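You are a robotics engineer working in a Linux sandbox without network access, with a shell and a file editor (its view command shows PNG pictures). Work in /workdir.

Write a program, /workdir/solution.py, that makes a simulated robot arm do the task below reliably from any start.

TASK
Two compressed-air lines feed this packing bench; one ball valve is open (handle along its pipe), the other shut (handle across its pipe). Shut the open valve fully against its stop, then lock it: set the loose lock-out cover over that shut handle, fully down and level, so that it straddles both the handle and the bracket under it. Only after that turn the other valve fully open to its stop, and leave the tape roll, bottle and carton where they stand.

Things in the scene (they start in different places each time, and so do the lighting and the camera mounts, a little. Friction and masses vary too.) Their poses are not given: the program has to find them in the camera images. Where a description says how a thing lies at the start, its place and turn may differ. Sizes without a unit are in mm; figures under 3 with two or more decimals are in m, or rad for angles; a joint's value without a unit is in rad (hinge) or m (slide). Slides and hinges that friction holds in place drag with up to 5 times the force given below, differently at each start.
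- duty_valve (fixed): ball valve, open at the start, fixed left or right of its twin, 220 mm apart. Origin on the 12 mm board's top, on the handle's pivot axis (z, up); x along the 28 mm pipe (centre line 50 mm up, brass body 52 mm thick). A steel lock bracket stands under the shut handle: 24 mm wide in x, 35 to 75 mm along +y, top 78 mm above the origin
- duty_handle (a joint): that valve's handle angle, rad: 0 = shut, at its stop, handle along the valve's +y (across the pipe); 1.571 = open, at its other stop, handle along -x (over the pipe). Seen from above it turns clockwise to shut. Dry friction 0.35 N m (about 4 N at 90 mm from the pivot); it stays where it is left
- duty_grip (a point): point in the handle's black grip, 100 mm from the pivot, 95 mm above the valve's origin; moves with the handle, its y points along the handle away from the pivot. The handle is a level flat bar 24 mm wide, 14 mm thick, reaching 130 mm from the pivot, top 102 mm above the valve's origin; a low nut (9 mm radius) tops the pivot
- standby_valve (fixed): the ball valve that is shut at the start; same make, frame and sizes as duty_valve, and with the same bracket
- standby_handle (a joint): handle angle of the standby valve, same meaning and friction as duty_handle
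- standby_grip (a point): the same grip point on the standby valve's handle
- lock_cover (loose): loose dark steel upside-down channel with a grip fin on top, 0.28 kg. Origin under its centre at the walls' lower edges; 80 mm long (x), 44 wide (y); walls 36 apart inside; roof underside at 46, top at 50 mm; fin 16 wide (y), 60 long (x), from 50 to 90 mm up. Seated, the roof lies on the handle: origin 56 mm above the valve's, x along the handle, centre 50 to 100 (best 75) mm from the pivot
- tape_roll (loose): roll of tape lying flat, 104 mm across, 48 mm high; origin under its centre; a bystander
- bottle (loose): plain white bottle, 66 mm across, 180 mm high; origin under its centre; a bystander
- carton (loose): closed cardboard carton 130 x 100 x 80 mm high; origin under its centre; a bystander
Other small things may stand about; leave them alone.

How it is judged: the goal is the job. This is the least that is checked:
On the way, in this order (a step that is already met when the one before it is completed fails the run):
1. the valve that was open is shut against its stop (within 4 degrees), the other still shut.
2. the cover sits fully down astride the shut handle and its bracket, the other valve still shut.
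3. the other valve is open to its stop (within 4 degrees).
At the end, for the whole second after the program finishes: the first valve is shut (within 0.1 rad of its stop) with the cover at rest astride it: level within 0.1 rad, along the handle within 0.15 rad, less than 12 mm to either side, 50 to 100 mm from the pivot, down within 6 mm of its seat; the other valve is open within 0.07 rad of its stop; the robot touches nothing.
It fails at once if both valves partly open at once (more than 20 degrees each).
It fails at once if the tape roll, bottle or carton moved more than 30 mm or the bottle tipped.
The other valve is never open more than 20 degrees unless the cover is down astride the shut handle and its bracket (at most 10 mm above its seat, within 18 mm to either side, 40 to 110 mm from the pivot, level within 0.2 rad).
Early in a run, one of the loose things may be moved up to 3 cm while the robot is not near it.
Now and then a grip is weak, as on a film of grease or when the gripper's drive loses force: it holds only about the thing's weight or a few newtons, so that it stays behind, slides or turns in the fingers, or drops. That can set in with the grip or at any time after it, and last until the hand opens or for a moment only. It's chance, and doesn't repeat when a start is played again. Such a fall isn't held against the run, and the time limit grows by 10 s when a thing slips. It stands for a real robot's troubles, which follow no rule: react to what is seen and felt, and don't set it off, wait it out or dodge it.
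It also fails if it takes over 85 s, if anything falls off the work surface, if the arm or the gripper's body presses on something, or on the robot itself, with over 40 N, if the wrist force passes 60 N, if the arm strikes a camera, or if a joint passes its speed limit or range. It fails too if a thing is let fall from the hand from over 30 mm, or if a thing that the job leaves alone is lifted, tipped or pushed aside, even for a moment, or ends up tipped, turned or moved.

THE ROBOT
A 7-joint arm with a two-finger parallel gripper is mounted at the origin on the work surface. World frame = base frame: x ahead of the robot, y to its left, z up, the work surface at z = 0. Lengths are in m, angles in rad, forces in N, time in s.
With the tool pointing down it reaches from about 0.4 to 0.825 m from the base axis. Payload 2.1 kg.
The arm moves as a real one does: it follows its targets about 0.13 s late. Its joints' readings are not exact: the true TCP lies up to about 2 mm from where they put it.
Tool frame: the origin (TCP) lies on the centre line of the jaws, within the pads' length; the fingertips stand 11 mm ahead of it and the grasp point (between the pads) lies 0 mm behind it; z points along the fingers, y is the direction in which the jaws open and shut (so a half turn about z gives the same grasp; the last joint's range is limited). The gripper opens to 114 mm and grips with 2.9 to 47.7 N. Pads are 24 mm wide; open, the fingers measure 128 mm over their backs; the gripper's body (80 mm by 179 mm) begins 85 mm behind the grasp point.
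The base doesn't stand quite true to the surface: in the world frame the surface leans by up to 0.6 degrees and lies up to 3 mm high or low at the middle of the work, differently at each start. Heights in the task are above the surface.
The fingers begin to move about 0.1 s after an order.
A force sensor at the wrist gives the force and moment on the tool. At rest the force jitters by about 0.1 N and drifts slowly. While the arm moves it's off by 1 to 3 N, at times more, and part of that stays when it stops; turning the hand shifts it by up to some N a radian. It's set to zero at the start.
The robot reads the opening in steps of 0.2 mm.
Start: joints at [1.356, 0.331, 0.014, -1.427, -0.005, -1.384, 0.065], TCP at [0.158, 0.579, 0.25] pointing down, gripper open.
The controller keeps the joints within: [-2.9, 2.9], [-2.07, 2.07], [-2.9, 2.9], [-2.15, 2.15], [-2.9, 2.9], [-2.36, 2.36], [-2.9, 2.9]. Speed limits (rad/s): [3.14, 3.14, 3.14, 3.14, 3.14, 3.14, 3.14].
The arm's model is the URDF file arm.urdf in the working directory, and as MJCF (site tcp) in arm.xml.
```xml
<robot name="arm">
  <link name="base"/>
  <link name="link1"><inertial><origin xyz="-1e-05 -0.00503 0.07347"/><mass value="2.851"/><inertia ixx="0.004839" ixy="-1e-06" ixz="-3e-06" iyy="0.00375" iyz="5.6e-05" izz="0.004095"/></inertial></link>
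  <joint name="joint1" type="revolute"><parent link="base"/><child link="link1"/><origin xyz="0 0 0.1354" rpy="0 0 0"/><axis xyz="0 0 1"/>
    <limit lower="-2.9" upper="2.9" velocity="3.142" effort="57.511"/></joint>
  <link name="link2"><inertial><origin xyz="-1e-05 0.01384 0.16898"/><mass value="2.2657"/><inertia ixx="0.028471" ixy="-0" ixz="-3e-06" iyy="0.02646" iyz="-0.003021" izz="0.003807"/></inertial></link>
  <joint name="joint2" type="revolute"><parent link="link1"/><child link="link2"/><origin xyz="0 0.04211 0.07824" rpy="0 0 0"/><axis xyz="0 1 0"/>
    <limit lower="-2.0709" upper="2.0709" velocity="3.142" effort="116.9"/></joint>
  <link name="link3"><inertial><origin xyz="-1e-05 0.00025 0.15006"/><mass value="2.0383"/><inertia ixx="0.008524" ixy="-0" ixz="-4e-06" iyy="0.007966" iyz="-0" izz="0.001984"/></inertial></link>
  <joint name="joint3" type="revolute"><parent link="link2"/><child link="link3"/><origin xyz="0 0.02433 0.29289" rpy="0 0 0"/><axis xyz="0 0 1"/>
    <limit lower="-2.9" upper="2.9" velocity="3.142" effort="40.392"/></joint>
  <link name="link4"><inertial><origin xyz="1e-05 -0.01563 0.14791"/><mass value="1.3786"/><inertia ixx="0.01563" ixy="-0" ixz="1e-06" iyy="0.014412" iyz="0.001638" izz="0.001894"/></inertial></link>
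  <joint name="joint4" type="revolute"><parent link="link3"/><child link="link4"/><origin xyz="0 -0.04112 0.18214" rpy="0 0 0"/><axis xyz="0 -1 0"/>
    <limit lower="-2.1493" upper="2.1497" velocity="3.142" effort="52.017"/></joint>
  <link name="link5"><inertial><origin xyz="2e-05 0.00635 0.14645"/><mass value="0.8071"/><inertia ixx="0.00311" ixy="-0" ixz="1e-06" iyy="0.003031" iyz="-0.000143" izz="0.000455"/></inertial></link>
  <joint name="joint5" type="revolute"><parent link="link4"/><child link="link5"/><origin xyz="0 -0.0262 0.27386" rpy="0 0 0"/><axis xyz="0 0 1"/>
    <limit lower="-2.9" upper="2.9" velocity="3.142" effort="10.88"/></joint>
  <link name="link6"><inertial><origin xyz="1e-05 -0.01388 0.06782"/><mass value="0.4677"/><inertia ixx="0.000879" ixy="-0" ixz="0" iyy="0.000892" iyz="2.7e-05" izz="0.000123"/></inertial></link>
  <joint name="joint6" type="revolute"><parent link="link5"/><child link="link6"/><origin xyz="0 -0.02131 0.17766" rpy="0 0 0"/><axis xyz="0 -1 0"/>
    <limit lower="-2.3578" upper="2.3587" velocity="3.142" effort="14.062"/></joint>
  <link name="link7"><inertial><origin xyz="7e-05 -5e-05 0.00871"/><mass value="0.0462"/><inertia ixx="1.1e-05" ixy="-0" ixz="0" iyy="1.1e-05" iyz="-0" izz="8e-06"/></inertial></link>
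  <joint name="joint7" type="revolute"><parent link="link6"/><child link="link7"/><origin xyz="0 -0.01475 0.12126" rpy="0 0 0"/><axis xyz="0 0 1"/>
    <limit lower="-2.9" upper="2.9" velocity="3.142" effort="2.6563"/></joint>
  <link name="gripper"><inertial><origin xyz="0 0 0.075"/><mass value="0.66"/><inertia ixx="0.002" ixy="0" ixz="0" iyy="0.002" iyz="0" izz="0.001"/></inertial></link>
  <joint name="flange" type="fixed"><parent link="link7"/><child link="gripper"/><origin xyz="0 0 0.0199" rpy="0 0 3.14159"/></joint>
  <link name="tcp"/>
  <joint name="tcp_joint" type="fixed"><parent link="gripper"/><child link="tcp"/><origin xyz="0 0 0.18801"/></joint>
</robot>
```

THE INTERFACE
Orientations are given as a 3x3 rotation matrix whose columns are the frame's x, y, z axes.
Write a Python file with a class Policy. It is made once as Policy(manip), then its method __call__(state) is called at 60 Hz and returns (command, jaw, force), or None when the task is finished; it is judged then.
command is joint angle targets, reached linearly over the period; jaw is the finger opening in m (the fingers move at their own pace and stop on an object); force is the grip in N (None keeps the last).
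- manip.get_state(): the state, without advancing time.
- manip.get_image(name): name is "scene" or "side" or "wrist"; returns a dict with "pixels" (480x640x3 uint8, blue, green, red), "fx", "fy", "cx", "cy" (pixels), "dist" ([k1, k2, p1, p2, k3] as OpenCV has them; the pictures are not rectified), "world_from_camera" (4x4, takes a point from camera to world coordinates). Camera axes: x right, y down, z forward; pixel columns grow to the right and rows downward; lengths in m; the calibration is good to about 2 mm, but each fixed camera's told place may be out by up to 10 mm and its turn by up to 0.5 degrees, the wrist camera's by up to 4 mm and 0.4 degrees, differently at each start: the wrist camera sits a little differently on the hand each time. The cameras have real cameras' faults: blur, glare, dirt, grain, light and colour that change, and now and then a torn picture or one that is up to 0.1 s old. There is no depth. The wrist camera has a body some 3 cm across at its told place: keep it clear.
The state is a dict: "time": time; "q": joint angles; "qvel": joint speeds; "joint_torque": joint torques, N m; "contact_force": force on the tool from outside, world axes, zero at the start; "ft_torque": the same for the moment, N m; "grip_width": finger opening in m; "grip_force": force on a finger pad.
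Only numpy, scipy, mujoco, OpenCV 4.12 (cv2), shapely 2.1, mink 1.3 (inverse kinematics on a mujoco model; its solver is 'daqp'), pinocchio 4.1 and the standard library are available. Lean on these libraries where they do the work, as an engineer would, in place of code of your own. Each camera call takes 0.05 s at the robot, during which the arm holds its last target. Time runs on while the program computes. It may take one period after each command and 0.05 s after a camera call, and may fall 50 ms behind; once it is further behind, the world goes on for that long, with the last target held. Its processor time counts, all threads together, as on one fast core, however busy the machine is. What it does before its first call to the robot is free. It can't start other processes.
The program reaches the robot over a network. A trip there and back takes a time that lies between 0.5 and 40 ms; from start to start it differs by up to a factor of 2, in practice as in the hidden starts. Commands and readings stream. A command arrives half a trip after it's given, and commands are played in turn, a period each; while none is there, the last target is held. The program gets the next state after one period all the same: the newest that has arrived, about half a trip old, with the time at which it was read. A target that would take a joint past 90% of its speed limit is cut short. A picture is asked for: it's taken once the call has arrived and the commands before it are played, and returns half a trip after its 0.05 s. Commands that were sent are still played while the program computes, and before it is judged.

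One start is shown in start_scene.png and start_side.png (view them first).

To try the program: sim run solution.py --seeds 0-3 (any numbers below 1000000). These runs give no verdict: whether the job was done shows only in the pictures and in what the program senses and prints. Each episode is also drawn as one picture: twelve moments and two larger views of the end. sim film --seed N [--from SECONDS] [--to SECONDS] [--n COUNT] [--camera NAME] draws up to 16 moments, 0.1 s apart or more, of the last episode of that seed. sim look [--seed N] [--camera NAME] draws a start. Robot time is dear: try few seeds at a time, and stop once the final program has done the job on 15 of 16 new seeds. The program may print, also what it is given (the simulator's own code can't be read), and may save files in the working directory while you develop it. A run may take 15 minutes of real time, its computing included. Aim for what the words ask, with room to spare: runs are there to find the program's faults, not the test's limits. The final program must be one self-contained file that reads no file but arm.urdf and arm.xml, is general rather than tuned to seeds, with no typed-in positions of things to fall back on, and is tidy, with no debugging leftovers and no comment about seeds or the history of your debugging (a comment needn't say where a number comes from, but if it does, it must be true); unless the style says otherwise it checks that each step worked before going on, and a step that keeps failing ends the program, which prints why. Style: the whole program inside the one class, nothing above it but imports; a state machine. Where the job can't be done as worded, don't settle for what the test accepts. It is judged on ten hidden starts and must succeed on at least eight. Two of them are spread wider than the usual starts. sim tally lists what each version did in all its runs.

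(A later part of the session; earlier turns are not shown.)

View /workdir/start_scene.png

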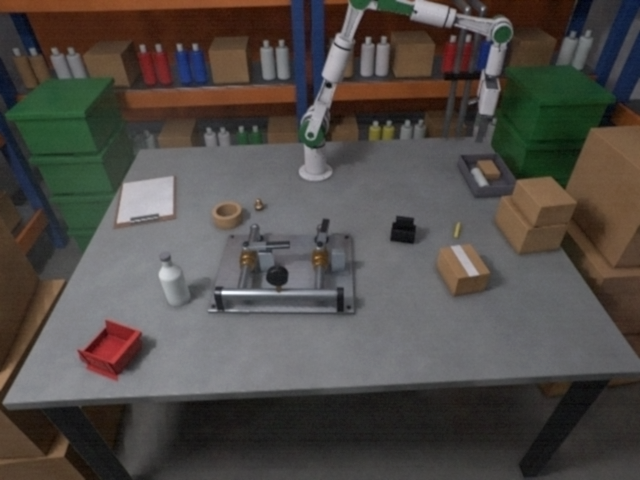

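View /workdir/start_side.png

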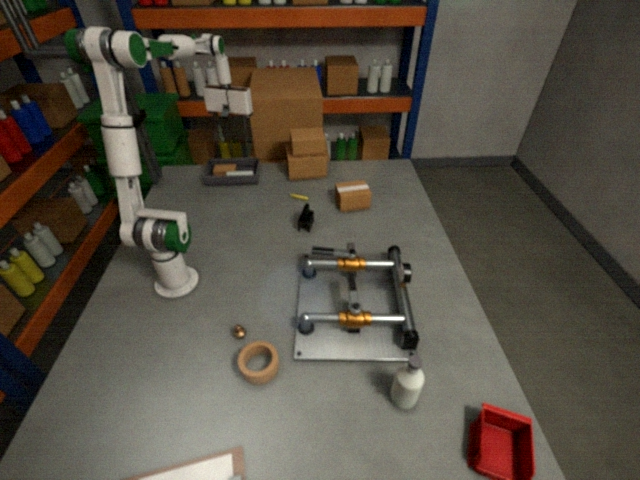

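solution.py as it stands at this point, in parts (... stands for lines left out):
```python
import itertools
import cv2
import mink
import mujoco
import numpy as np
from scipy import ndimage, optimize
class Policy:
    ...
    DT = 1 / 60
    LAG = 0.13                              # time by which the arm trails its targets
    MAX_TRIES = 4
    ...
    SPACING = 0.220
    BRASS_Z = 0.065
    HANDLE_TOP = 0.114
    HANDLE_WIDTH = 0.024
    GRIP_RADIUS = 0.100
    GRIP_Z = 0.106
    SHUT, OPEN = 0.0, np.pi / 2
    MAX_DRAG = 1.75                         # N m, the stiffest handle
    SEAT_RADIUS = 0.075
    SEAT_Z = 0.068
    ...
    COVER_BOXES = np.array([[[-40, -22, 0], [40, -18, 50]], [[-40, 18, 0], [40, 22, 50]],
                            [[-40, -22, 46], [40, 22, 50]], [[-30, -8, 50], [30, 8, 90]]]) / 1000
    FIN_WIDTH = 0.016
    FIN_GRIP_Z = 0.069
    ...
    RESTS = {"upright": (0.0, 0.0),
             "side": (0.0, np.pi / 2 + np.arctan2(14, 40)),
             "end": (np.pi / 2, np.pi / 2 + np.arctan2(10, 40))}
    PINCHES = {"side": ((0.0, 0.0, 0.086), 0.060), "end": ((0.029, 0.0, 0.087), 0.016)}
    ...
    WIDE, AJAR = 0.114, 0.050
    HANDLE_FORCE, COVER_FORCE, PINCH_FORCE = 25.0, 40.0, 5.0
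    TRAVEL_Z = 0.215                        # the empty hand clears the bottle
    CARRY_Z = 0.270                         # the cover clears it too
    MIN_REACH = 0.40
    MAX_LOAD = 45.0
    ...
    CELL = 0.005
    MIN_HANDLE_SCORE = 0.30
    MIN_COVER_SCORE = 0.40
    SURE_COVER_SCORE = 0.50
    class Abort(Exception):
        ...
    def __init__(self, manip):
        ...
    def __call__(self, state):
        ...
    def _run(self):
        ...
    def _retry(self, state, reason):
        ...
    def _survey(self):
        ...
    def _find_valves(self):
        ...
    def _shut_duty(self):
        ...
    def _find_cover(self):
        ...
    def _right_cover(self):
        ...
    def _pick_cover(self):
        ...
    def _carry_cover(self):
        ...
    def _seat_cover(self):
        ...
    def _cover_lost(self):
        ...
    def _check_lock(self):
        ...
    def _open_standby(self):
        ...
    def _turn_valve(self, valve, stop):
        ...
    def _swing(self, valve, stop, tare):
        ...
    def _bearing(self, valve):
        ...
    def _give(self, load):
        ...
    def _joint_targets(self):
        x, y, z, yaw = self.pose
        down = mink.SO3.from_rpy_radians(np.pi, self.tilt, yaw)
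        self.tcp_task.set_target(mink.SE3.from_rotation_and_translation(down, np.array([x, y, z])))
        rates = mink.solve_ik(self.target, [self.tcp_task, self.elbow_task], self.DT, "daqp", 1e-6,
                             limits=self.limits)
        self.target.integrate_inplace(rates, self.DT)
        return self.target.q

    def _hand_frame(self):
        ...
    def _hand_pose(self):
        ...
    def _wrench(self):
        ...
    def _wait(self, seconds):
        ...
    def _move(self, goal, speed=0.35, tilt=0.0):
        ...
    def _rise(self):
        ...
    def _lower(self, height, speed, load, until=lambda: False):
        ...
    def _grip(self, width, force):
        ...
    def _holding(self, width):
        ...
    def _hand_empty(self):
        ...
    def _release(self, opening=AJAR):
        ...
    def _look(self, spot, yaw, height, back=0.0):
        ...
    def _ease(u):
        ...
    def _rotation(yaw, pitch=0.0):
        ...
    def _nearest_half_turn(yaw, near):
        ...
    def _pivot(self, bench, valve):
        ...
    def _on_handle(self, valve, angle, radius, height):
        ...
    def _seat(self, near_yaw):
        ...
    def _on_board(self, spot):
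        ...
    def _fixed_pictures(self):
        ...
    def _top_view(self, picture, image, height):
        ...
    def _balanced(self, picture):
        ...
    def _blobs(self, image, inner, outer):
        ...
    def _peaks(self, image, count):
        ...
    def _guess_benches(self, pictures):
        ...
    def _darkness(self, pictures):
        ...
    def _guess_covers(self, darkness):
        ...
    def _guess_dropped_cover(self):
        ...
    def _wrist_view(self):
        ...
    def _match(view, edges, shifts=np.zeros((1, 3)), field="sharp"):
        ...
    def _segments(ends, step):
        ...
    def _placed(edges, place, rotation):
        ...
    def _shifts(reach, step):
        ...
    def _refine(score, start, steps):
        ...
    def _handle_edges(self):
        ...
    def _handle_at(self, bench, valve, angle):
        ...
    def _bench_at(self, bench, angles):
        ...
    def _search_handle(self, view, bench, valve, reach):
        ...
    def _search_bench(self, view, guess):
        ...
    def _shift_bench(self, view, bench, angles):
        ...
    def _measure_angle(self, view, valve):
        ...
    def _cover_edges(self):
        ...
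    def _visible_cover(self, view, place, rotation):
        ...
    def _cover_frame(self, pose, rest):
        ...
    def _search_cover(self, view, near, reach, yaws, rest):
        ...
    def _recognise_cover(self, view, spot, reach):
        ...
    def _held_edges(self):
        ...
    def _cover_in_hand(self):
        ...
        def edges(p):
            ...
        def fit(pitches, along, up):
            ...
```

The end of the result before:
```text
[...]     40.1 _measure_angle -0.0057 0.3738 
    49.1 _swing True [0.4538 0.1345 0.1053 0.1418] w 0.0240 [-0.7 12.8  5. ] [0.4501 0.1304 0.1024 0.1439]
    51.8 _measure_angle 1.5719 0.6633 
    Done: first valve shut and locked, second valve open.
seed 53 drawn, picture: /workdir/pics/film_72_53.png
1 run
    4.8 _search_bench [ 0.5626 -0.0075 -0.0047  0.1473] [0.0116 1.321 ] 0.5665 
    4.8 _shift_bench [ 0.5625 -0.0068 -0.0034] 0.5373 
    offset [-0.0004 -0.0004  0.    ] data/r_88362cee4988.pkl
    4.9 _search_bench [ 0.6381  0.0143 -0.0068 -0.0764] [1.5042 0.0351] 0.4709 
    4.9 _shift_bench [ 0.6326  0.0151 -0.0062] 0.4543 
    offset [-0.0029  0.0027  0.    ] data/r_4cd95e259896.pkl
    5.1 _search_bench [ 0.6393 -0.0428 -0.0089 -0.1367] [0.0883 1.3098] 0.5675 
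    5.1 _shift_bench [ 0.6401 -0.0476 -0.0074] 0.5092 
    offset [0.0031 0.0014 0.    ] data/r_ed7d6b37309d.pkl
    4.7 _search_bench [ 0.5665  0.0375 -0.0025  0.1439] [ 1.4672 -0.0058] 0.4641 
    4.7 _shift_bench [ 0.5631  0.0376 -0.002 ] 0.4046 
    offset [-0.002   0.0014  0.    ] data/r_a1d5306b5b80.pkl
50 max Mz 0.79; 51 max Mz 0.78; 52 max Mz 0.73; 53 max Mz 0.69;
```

```bash
cd /workdir; sed -i 's/^                             limits=self.limits)/                              limits=self.limits)/' solution.py
for r in 1000-1007 1008-1015; do sim run solution.py --seeds $r; done > dev/final.txt; sed 's/(forces smoothed.*limit)//' dev/final.txt | grep -vE "printed|drawn"
python3 - <<'E'
import re,cv2,numpy as np
F=re.findall(r'seed (\d+) drawn, picture: (\S+)',open('dev/final.txt').read());o=[]
for s,f in F:
    a=cv2.imread(f)[675:];t=np.hstack([cv2.resize(a[:,:600],(400,300)),cv2.resize(a[100:400,720:1120],(560,420))[60:360]]);cv2.putText(t,s,(5,290),0,1,(0,255,255),2);o.append(t)
for k in (0,1): cv2.imwrite(f'e{k}.png',np.vstack([np.hstack(o[i:i+2]) for i in range(8*k,8*k+8,2)]))
E
```

View /workdir/e0.png

View /workdir/e1.png

```text
seed 1000: ran (46.23 s, 1.97 s of it while the program computed)
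  peaks : {'wrist_N': 18.79, 'joint_speed': 0.52}
    Done: first valve shut and locked, second valve open.
seed 1001: ran (43.65 s, 1.94 s of it while the program computed)
  peaks : {'wrist_N': 17.87, 'joint_speed': 0.52}
    Done: first valve shut and locked, second valve open.
seed 1002: ran (43.23 s, 2.23 s of it while the program computed)
  peaks : {'wrist_N': 15.55, 'joint_speed': 0.55}
    Done: first valve shut and locked, second valve open.
seed 1003: ran (45.57 s, 1.88 s of it while the program computed)
  peaks : {'wrist_N': 17.94, 'joint_speed': 0.51}
    Done: first valve shut and locked, second valve open.
seed 1004: ran (43.88 s, 1.87 s of it while the program computed)
  peaks : {'wrist_N': 20.97, 'joint_speed': 0.5}
    Done: first valve shut and locked, second valve open.
seed 1005: ran (43.1 s, 2.02 s of it while the program computed)
  peaks : {'wrist_N': 16.73, 'joint_speed': 0.51}
    Done: first valve shut and locked, second valve open.
seed 1006: ran (44.25 s, 1.91 s of it while the program computed)
  peaks : {'wrist_N': 17.62, 'joint_speed': 0.52}
    Done: first valve shut and locked, second valve open.
seed 1007: ran (46.54 s, 1.99 s of it while the program computed)
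  peaks : {'wrist_N': 20.94, 'joint_speed': 0.62}
    Done: first valve shut and locked, second valve open.
8 run
seed 1008: ran (45.07 s, 2.14 s of it while the program computed)
  peaks : {'wrist_N': 17.4, 'joint_speed': 0.65}
    Done: first valve shut and locked, second valve open.
seed 1009: ran (41.95 s, 1.97 s of it while the program computed)
  peaks : {'wrist_N': 18.22, 'joint_speed': 0.67}
    Done: first valve shut and locked, second valve open.
seed 1010: ran (54.17 s, 3.49 s of it while the program computed)
  peaks : {'wrist_N': 20.68, 'joint_speed': 0.5}
    24.7 s: the cover did not come up with the hand; going to find_cover
    Done: first valve shut and locked, second valve open.
seed 1011: ran (44.73 s, 1.93 s of it while the program computed)
  peaks : {'wrist_N': 20.26, 'joint_speed': 0.51}
    Done: first valve shut and locked, second valve open.
seed 1012: ran (42.67 s, 1.91 s of it while the program computed)
  peaks : {'wrist_N': 19.1, 'joint_speed': 0.5}
    Done: first valve shut and locked, second valve open.
seed 1013: ran (45.88 s, 1.96 s of it while the program computed)
  peaks : {'wrist_N': 17.14, 'joint_speed': 0.54}
    Done: first valve shut and locked, second valve open.
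seed 1014: ran (43.23 s, 2.1 s of it while the program computed)
  peaks : {'wrist_N': 22.62, 'joint_speed': 0.67}
    Done: first valve shut and locked, second valve open.
seed 1015: ran (43.41 s, 2.11 s of it while the program computed)
  peaks : {'wrist_N': 14.12, 'joint_speed': 0.61}
    Done: first valve shut and locked, second valve open.
8 run
```

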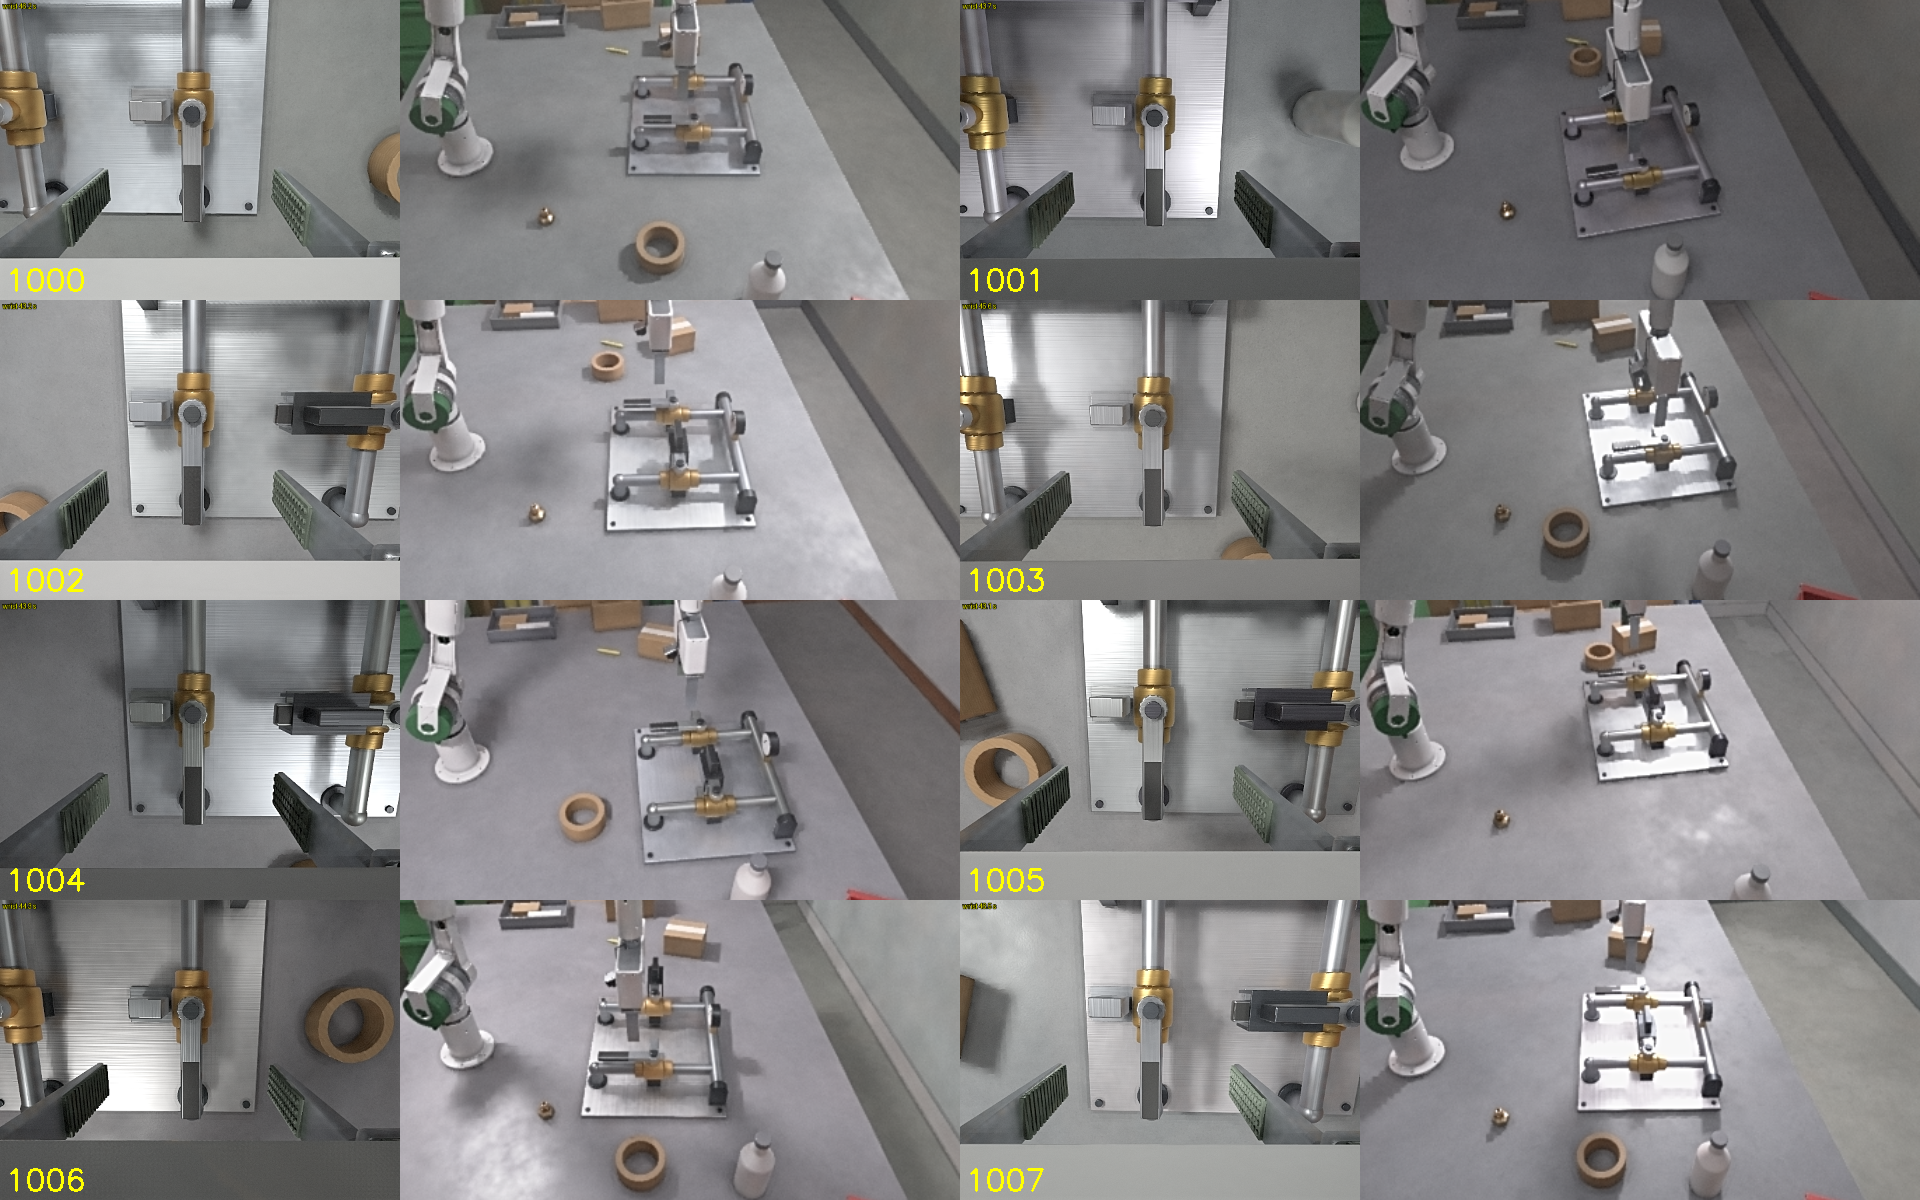

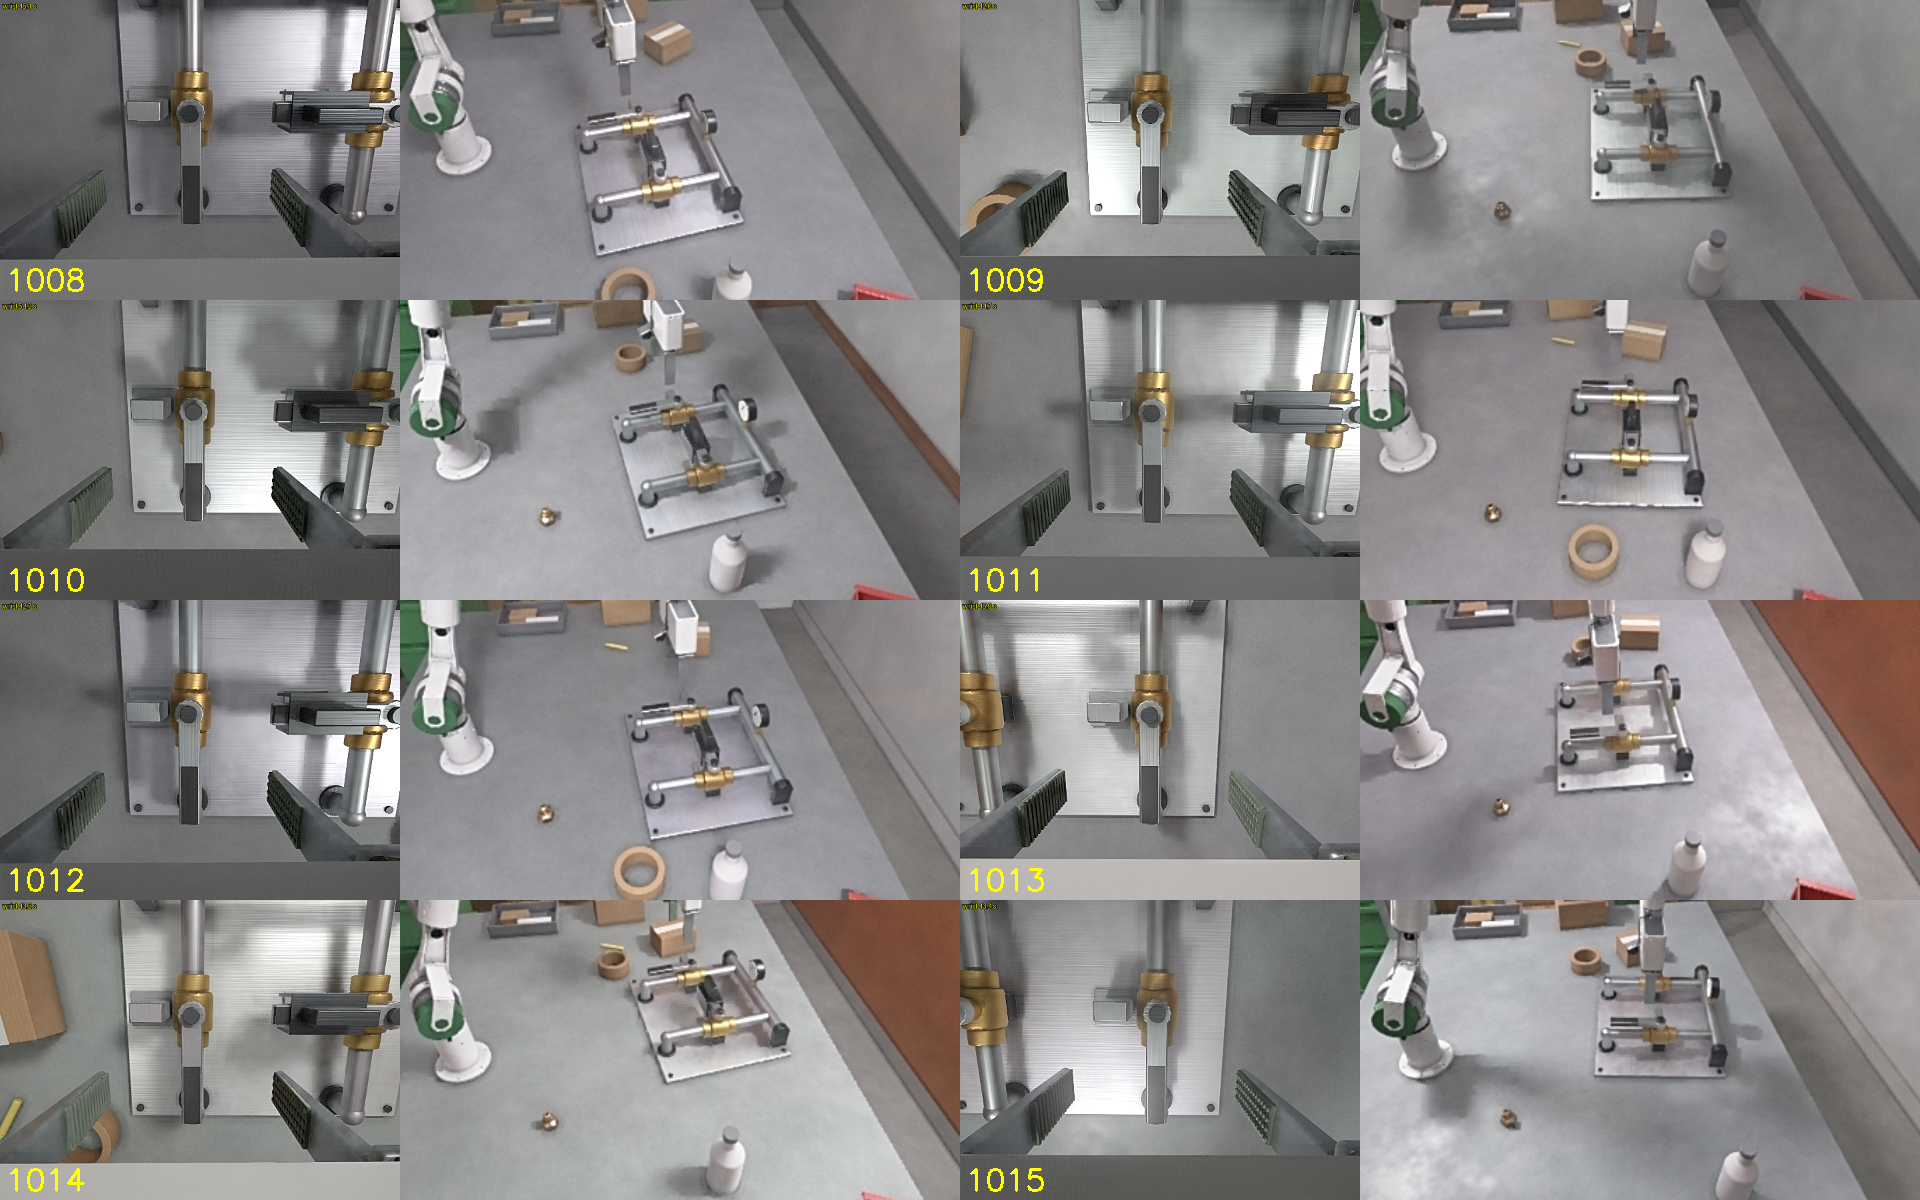

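```bash
cd /workdir; sim film --seed 1010 --from 20.5 --to 24.5 --n 12 --camera wrist | tee dev/p.txt; python3 - <<'E'
import re,cv2,numpy as np
F=re.findall(r'seed (\d+) drawn, picture: (\S+)',open('dev/final.txt').read());o=[]
for s,f in F:
    a=cv2.imread(f);t=np.vstack([a[80:170,30:270],a[530:620,930:1170]]);t=cv2.resize(t,None,fx=2,fy=2,interpolation=cv2.INTER_CUBIC);cv2.putText(t,s,(5,20),0,.7,(0,255,255),2);o.append(t)
cv2.imwrite('e0.png',np.vstack([np.hstack(o[i:i+4]) for i in range(0,16,4)]))
E
cp $(awk '{print $2}' dev/p.txt) e1.png; sim tally | tail -30; grep -nE "seed|dbg|debug" solution.py
```

View /workdir/e0.png

View /workdir/e1.png

```text
picture: /workdir/pics/part_1_1010.png
version 1, dev/p0.py: 1 runs, on seeds 0; peak wrist force 0 N, highest fall 0 mm, largest shift of a thing to be left alone 0 mm
version 2, dev/p1.py: 2 runs, on seeds 0-1; peak wrist force 2 N, highest fall 0 mm, largest shift of a thing to be left alone 0 mm
version 3, dev/p2.py: 24 runs, on seeds 0-23; peak wrist force 0 N, highest fall 0 mm, largest shift of a thing to be left alone 0 mm
version 4, dev/dbg.py: 2 runs, on seeds 0-1; peak wrist force 10 N, highest fall 0 mm, largest shift of a thing to be left alone 0 mm
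version 5, dev/dbg.py: 6 runs, on seeds 2-7; peak wrist force 17 N, highest fall 0 mm, largest shift of a thing to be left alone 0 mm
version 6, dev/dbg.py: 10 runs, on seeds 8-17; peak wrist force 18 N, highest fall 0 mm, largest shift of a thing to be left alone 0 mm
version 7, dev/fault.py: 27 runs, on seeds 30-43,50-53; peak wrist force 30 N, highest fall 173 mm, largest shift of a thing to be left alone 51 mm
version 8, solution.py as it stands: 16 runs, on seeds 1000-1015; peak wrist force 23 N, highest fall 1 mm, largest shift of a thing to be left alone 0 mm
```

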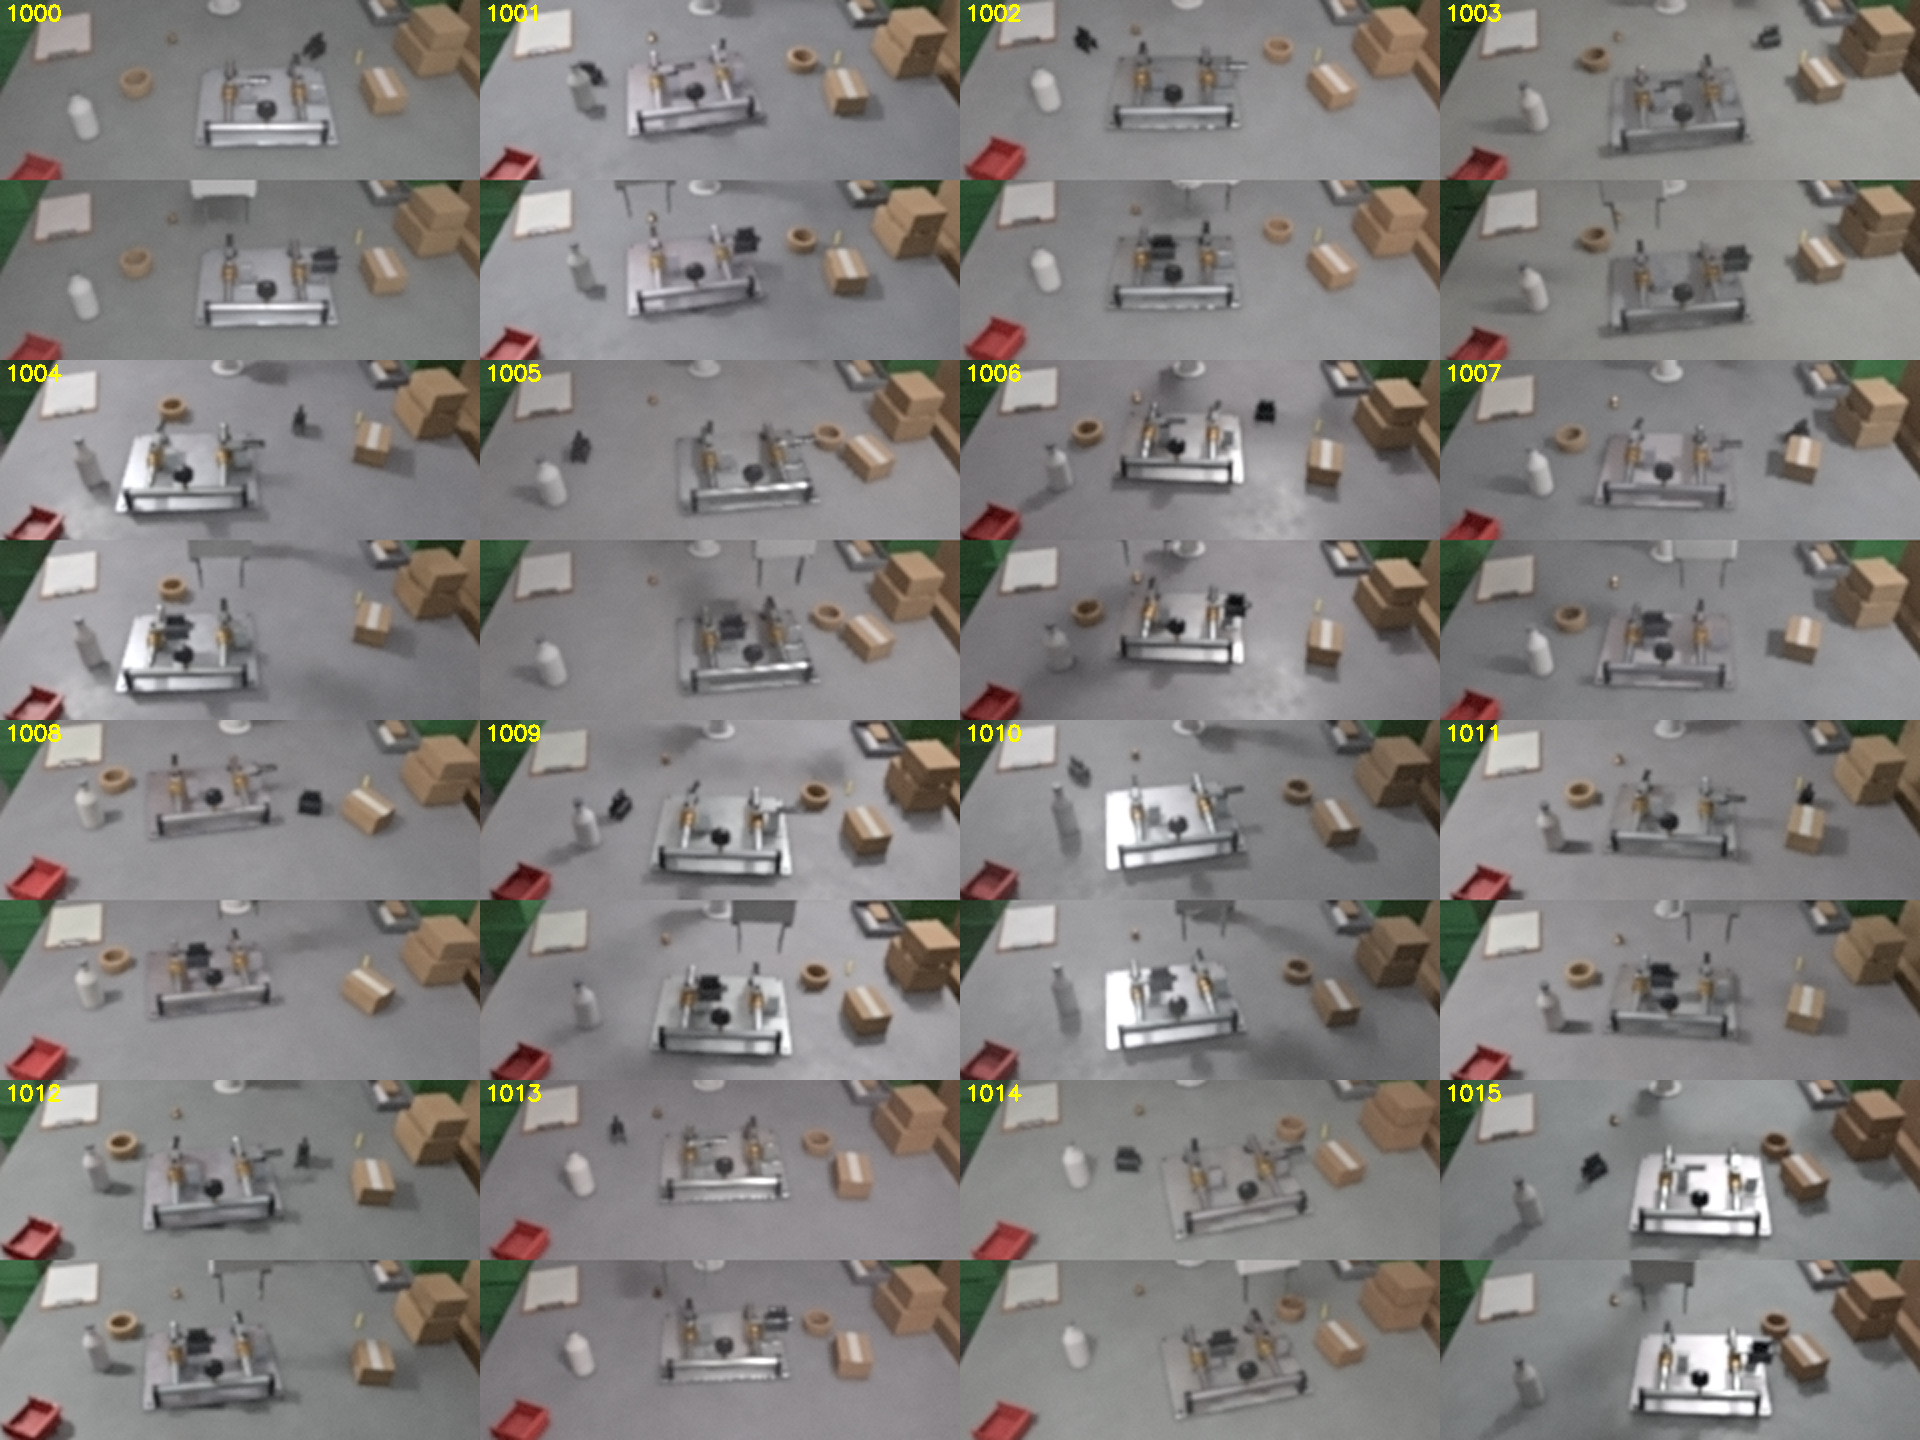

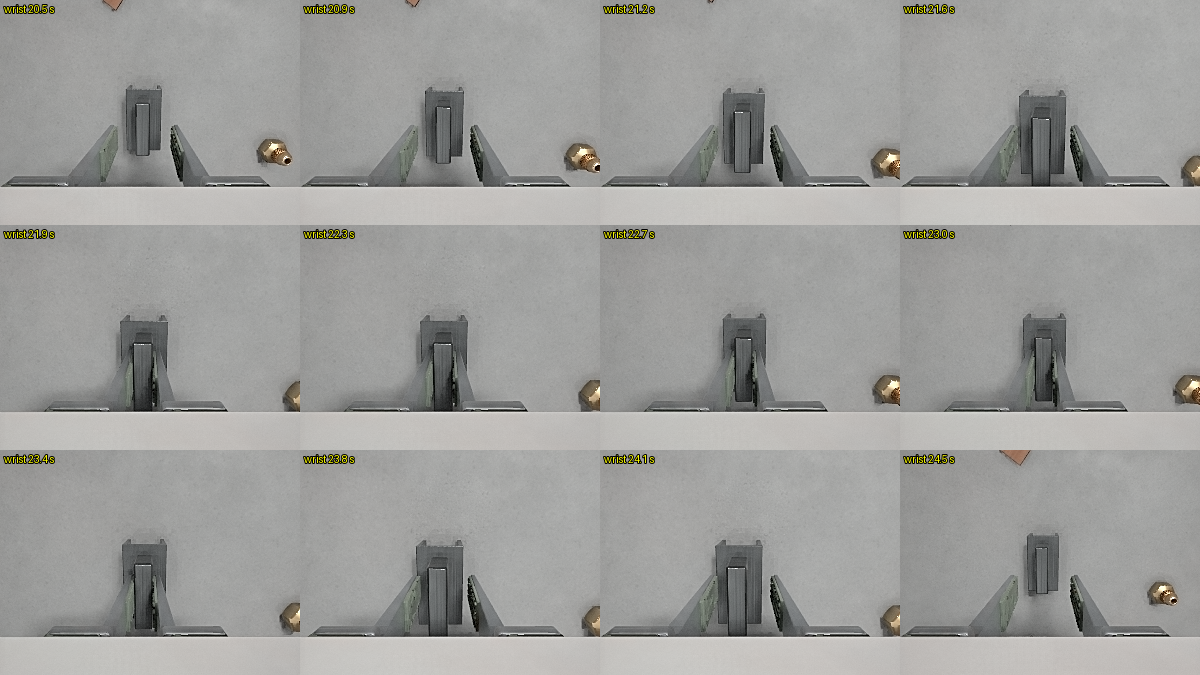

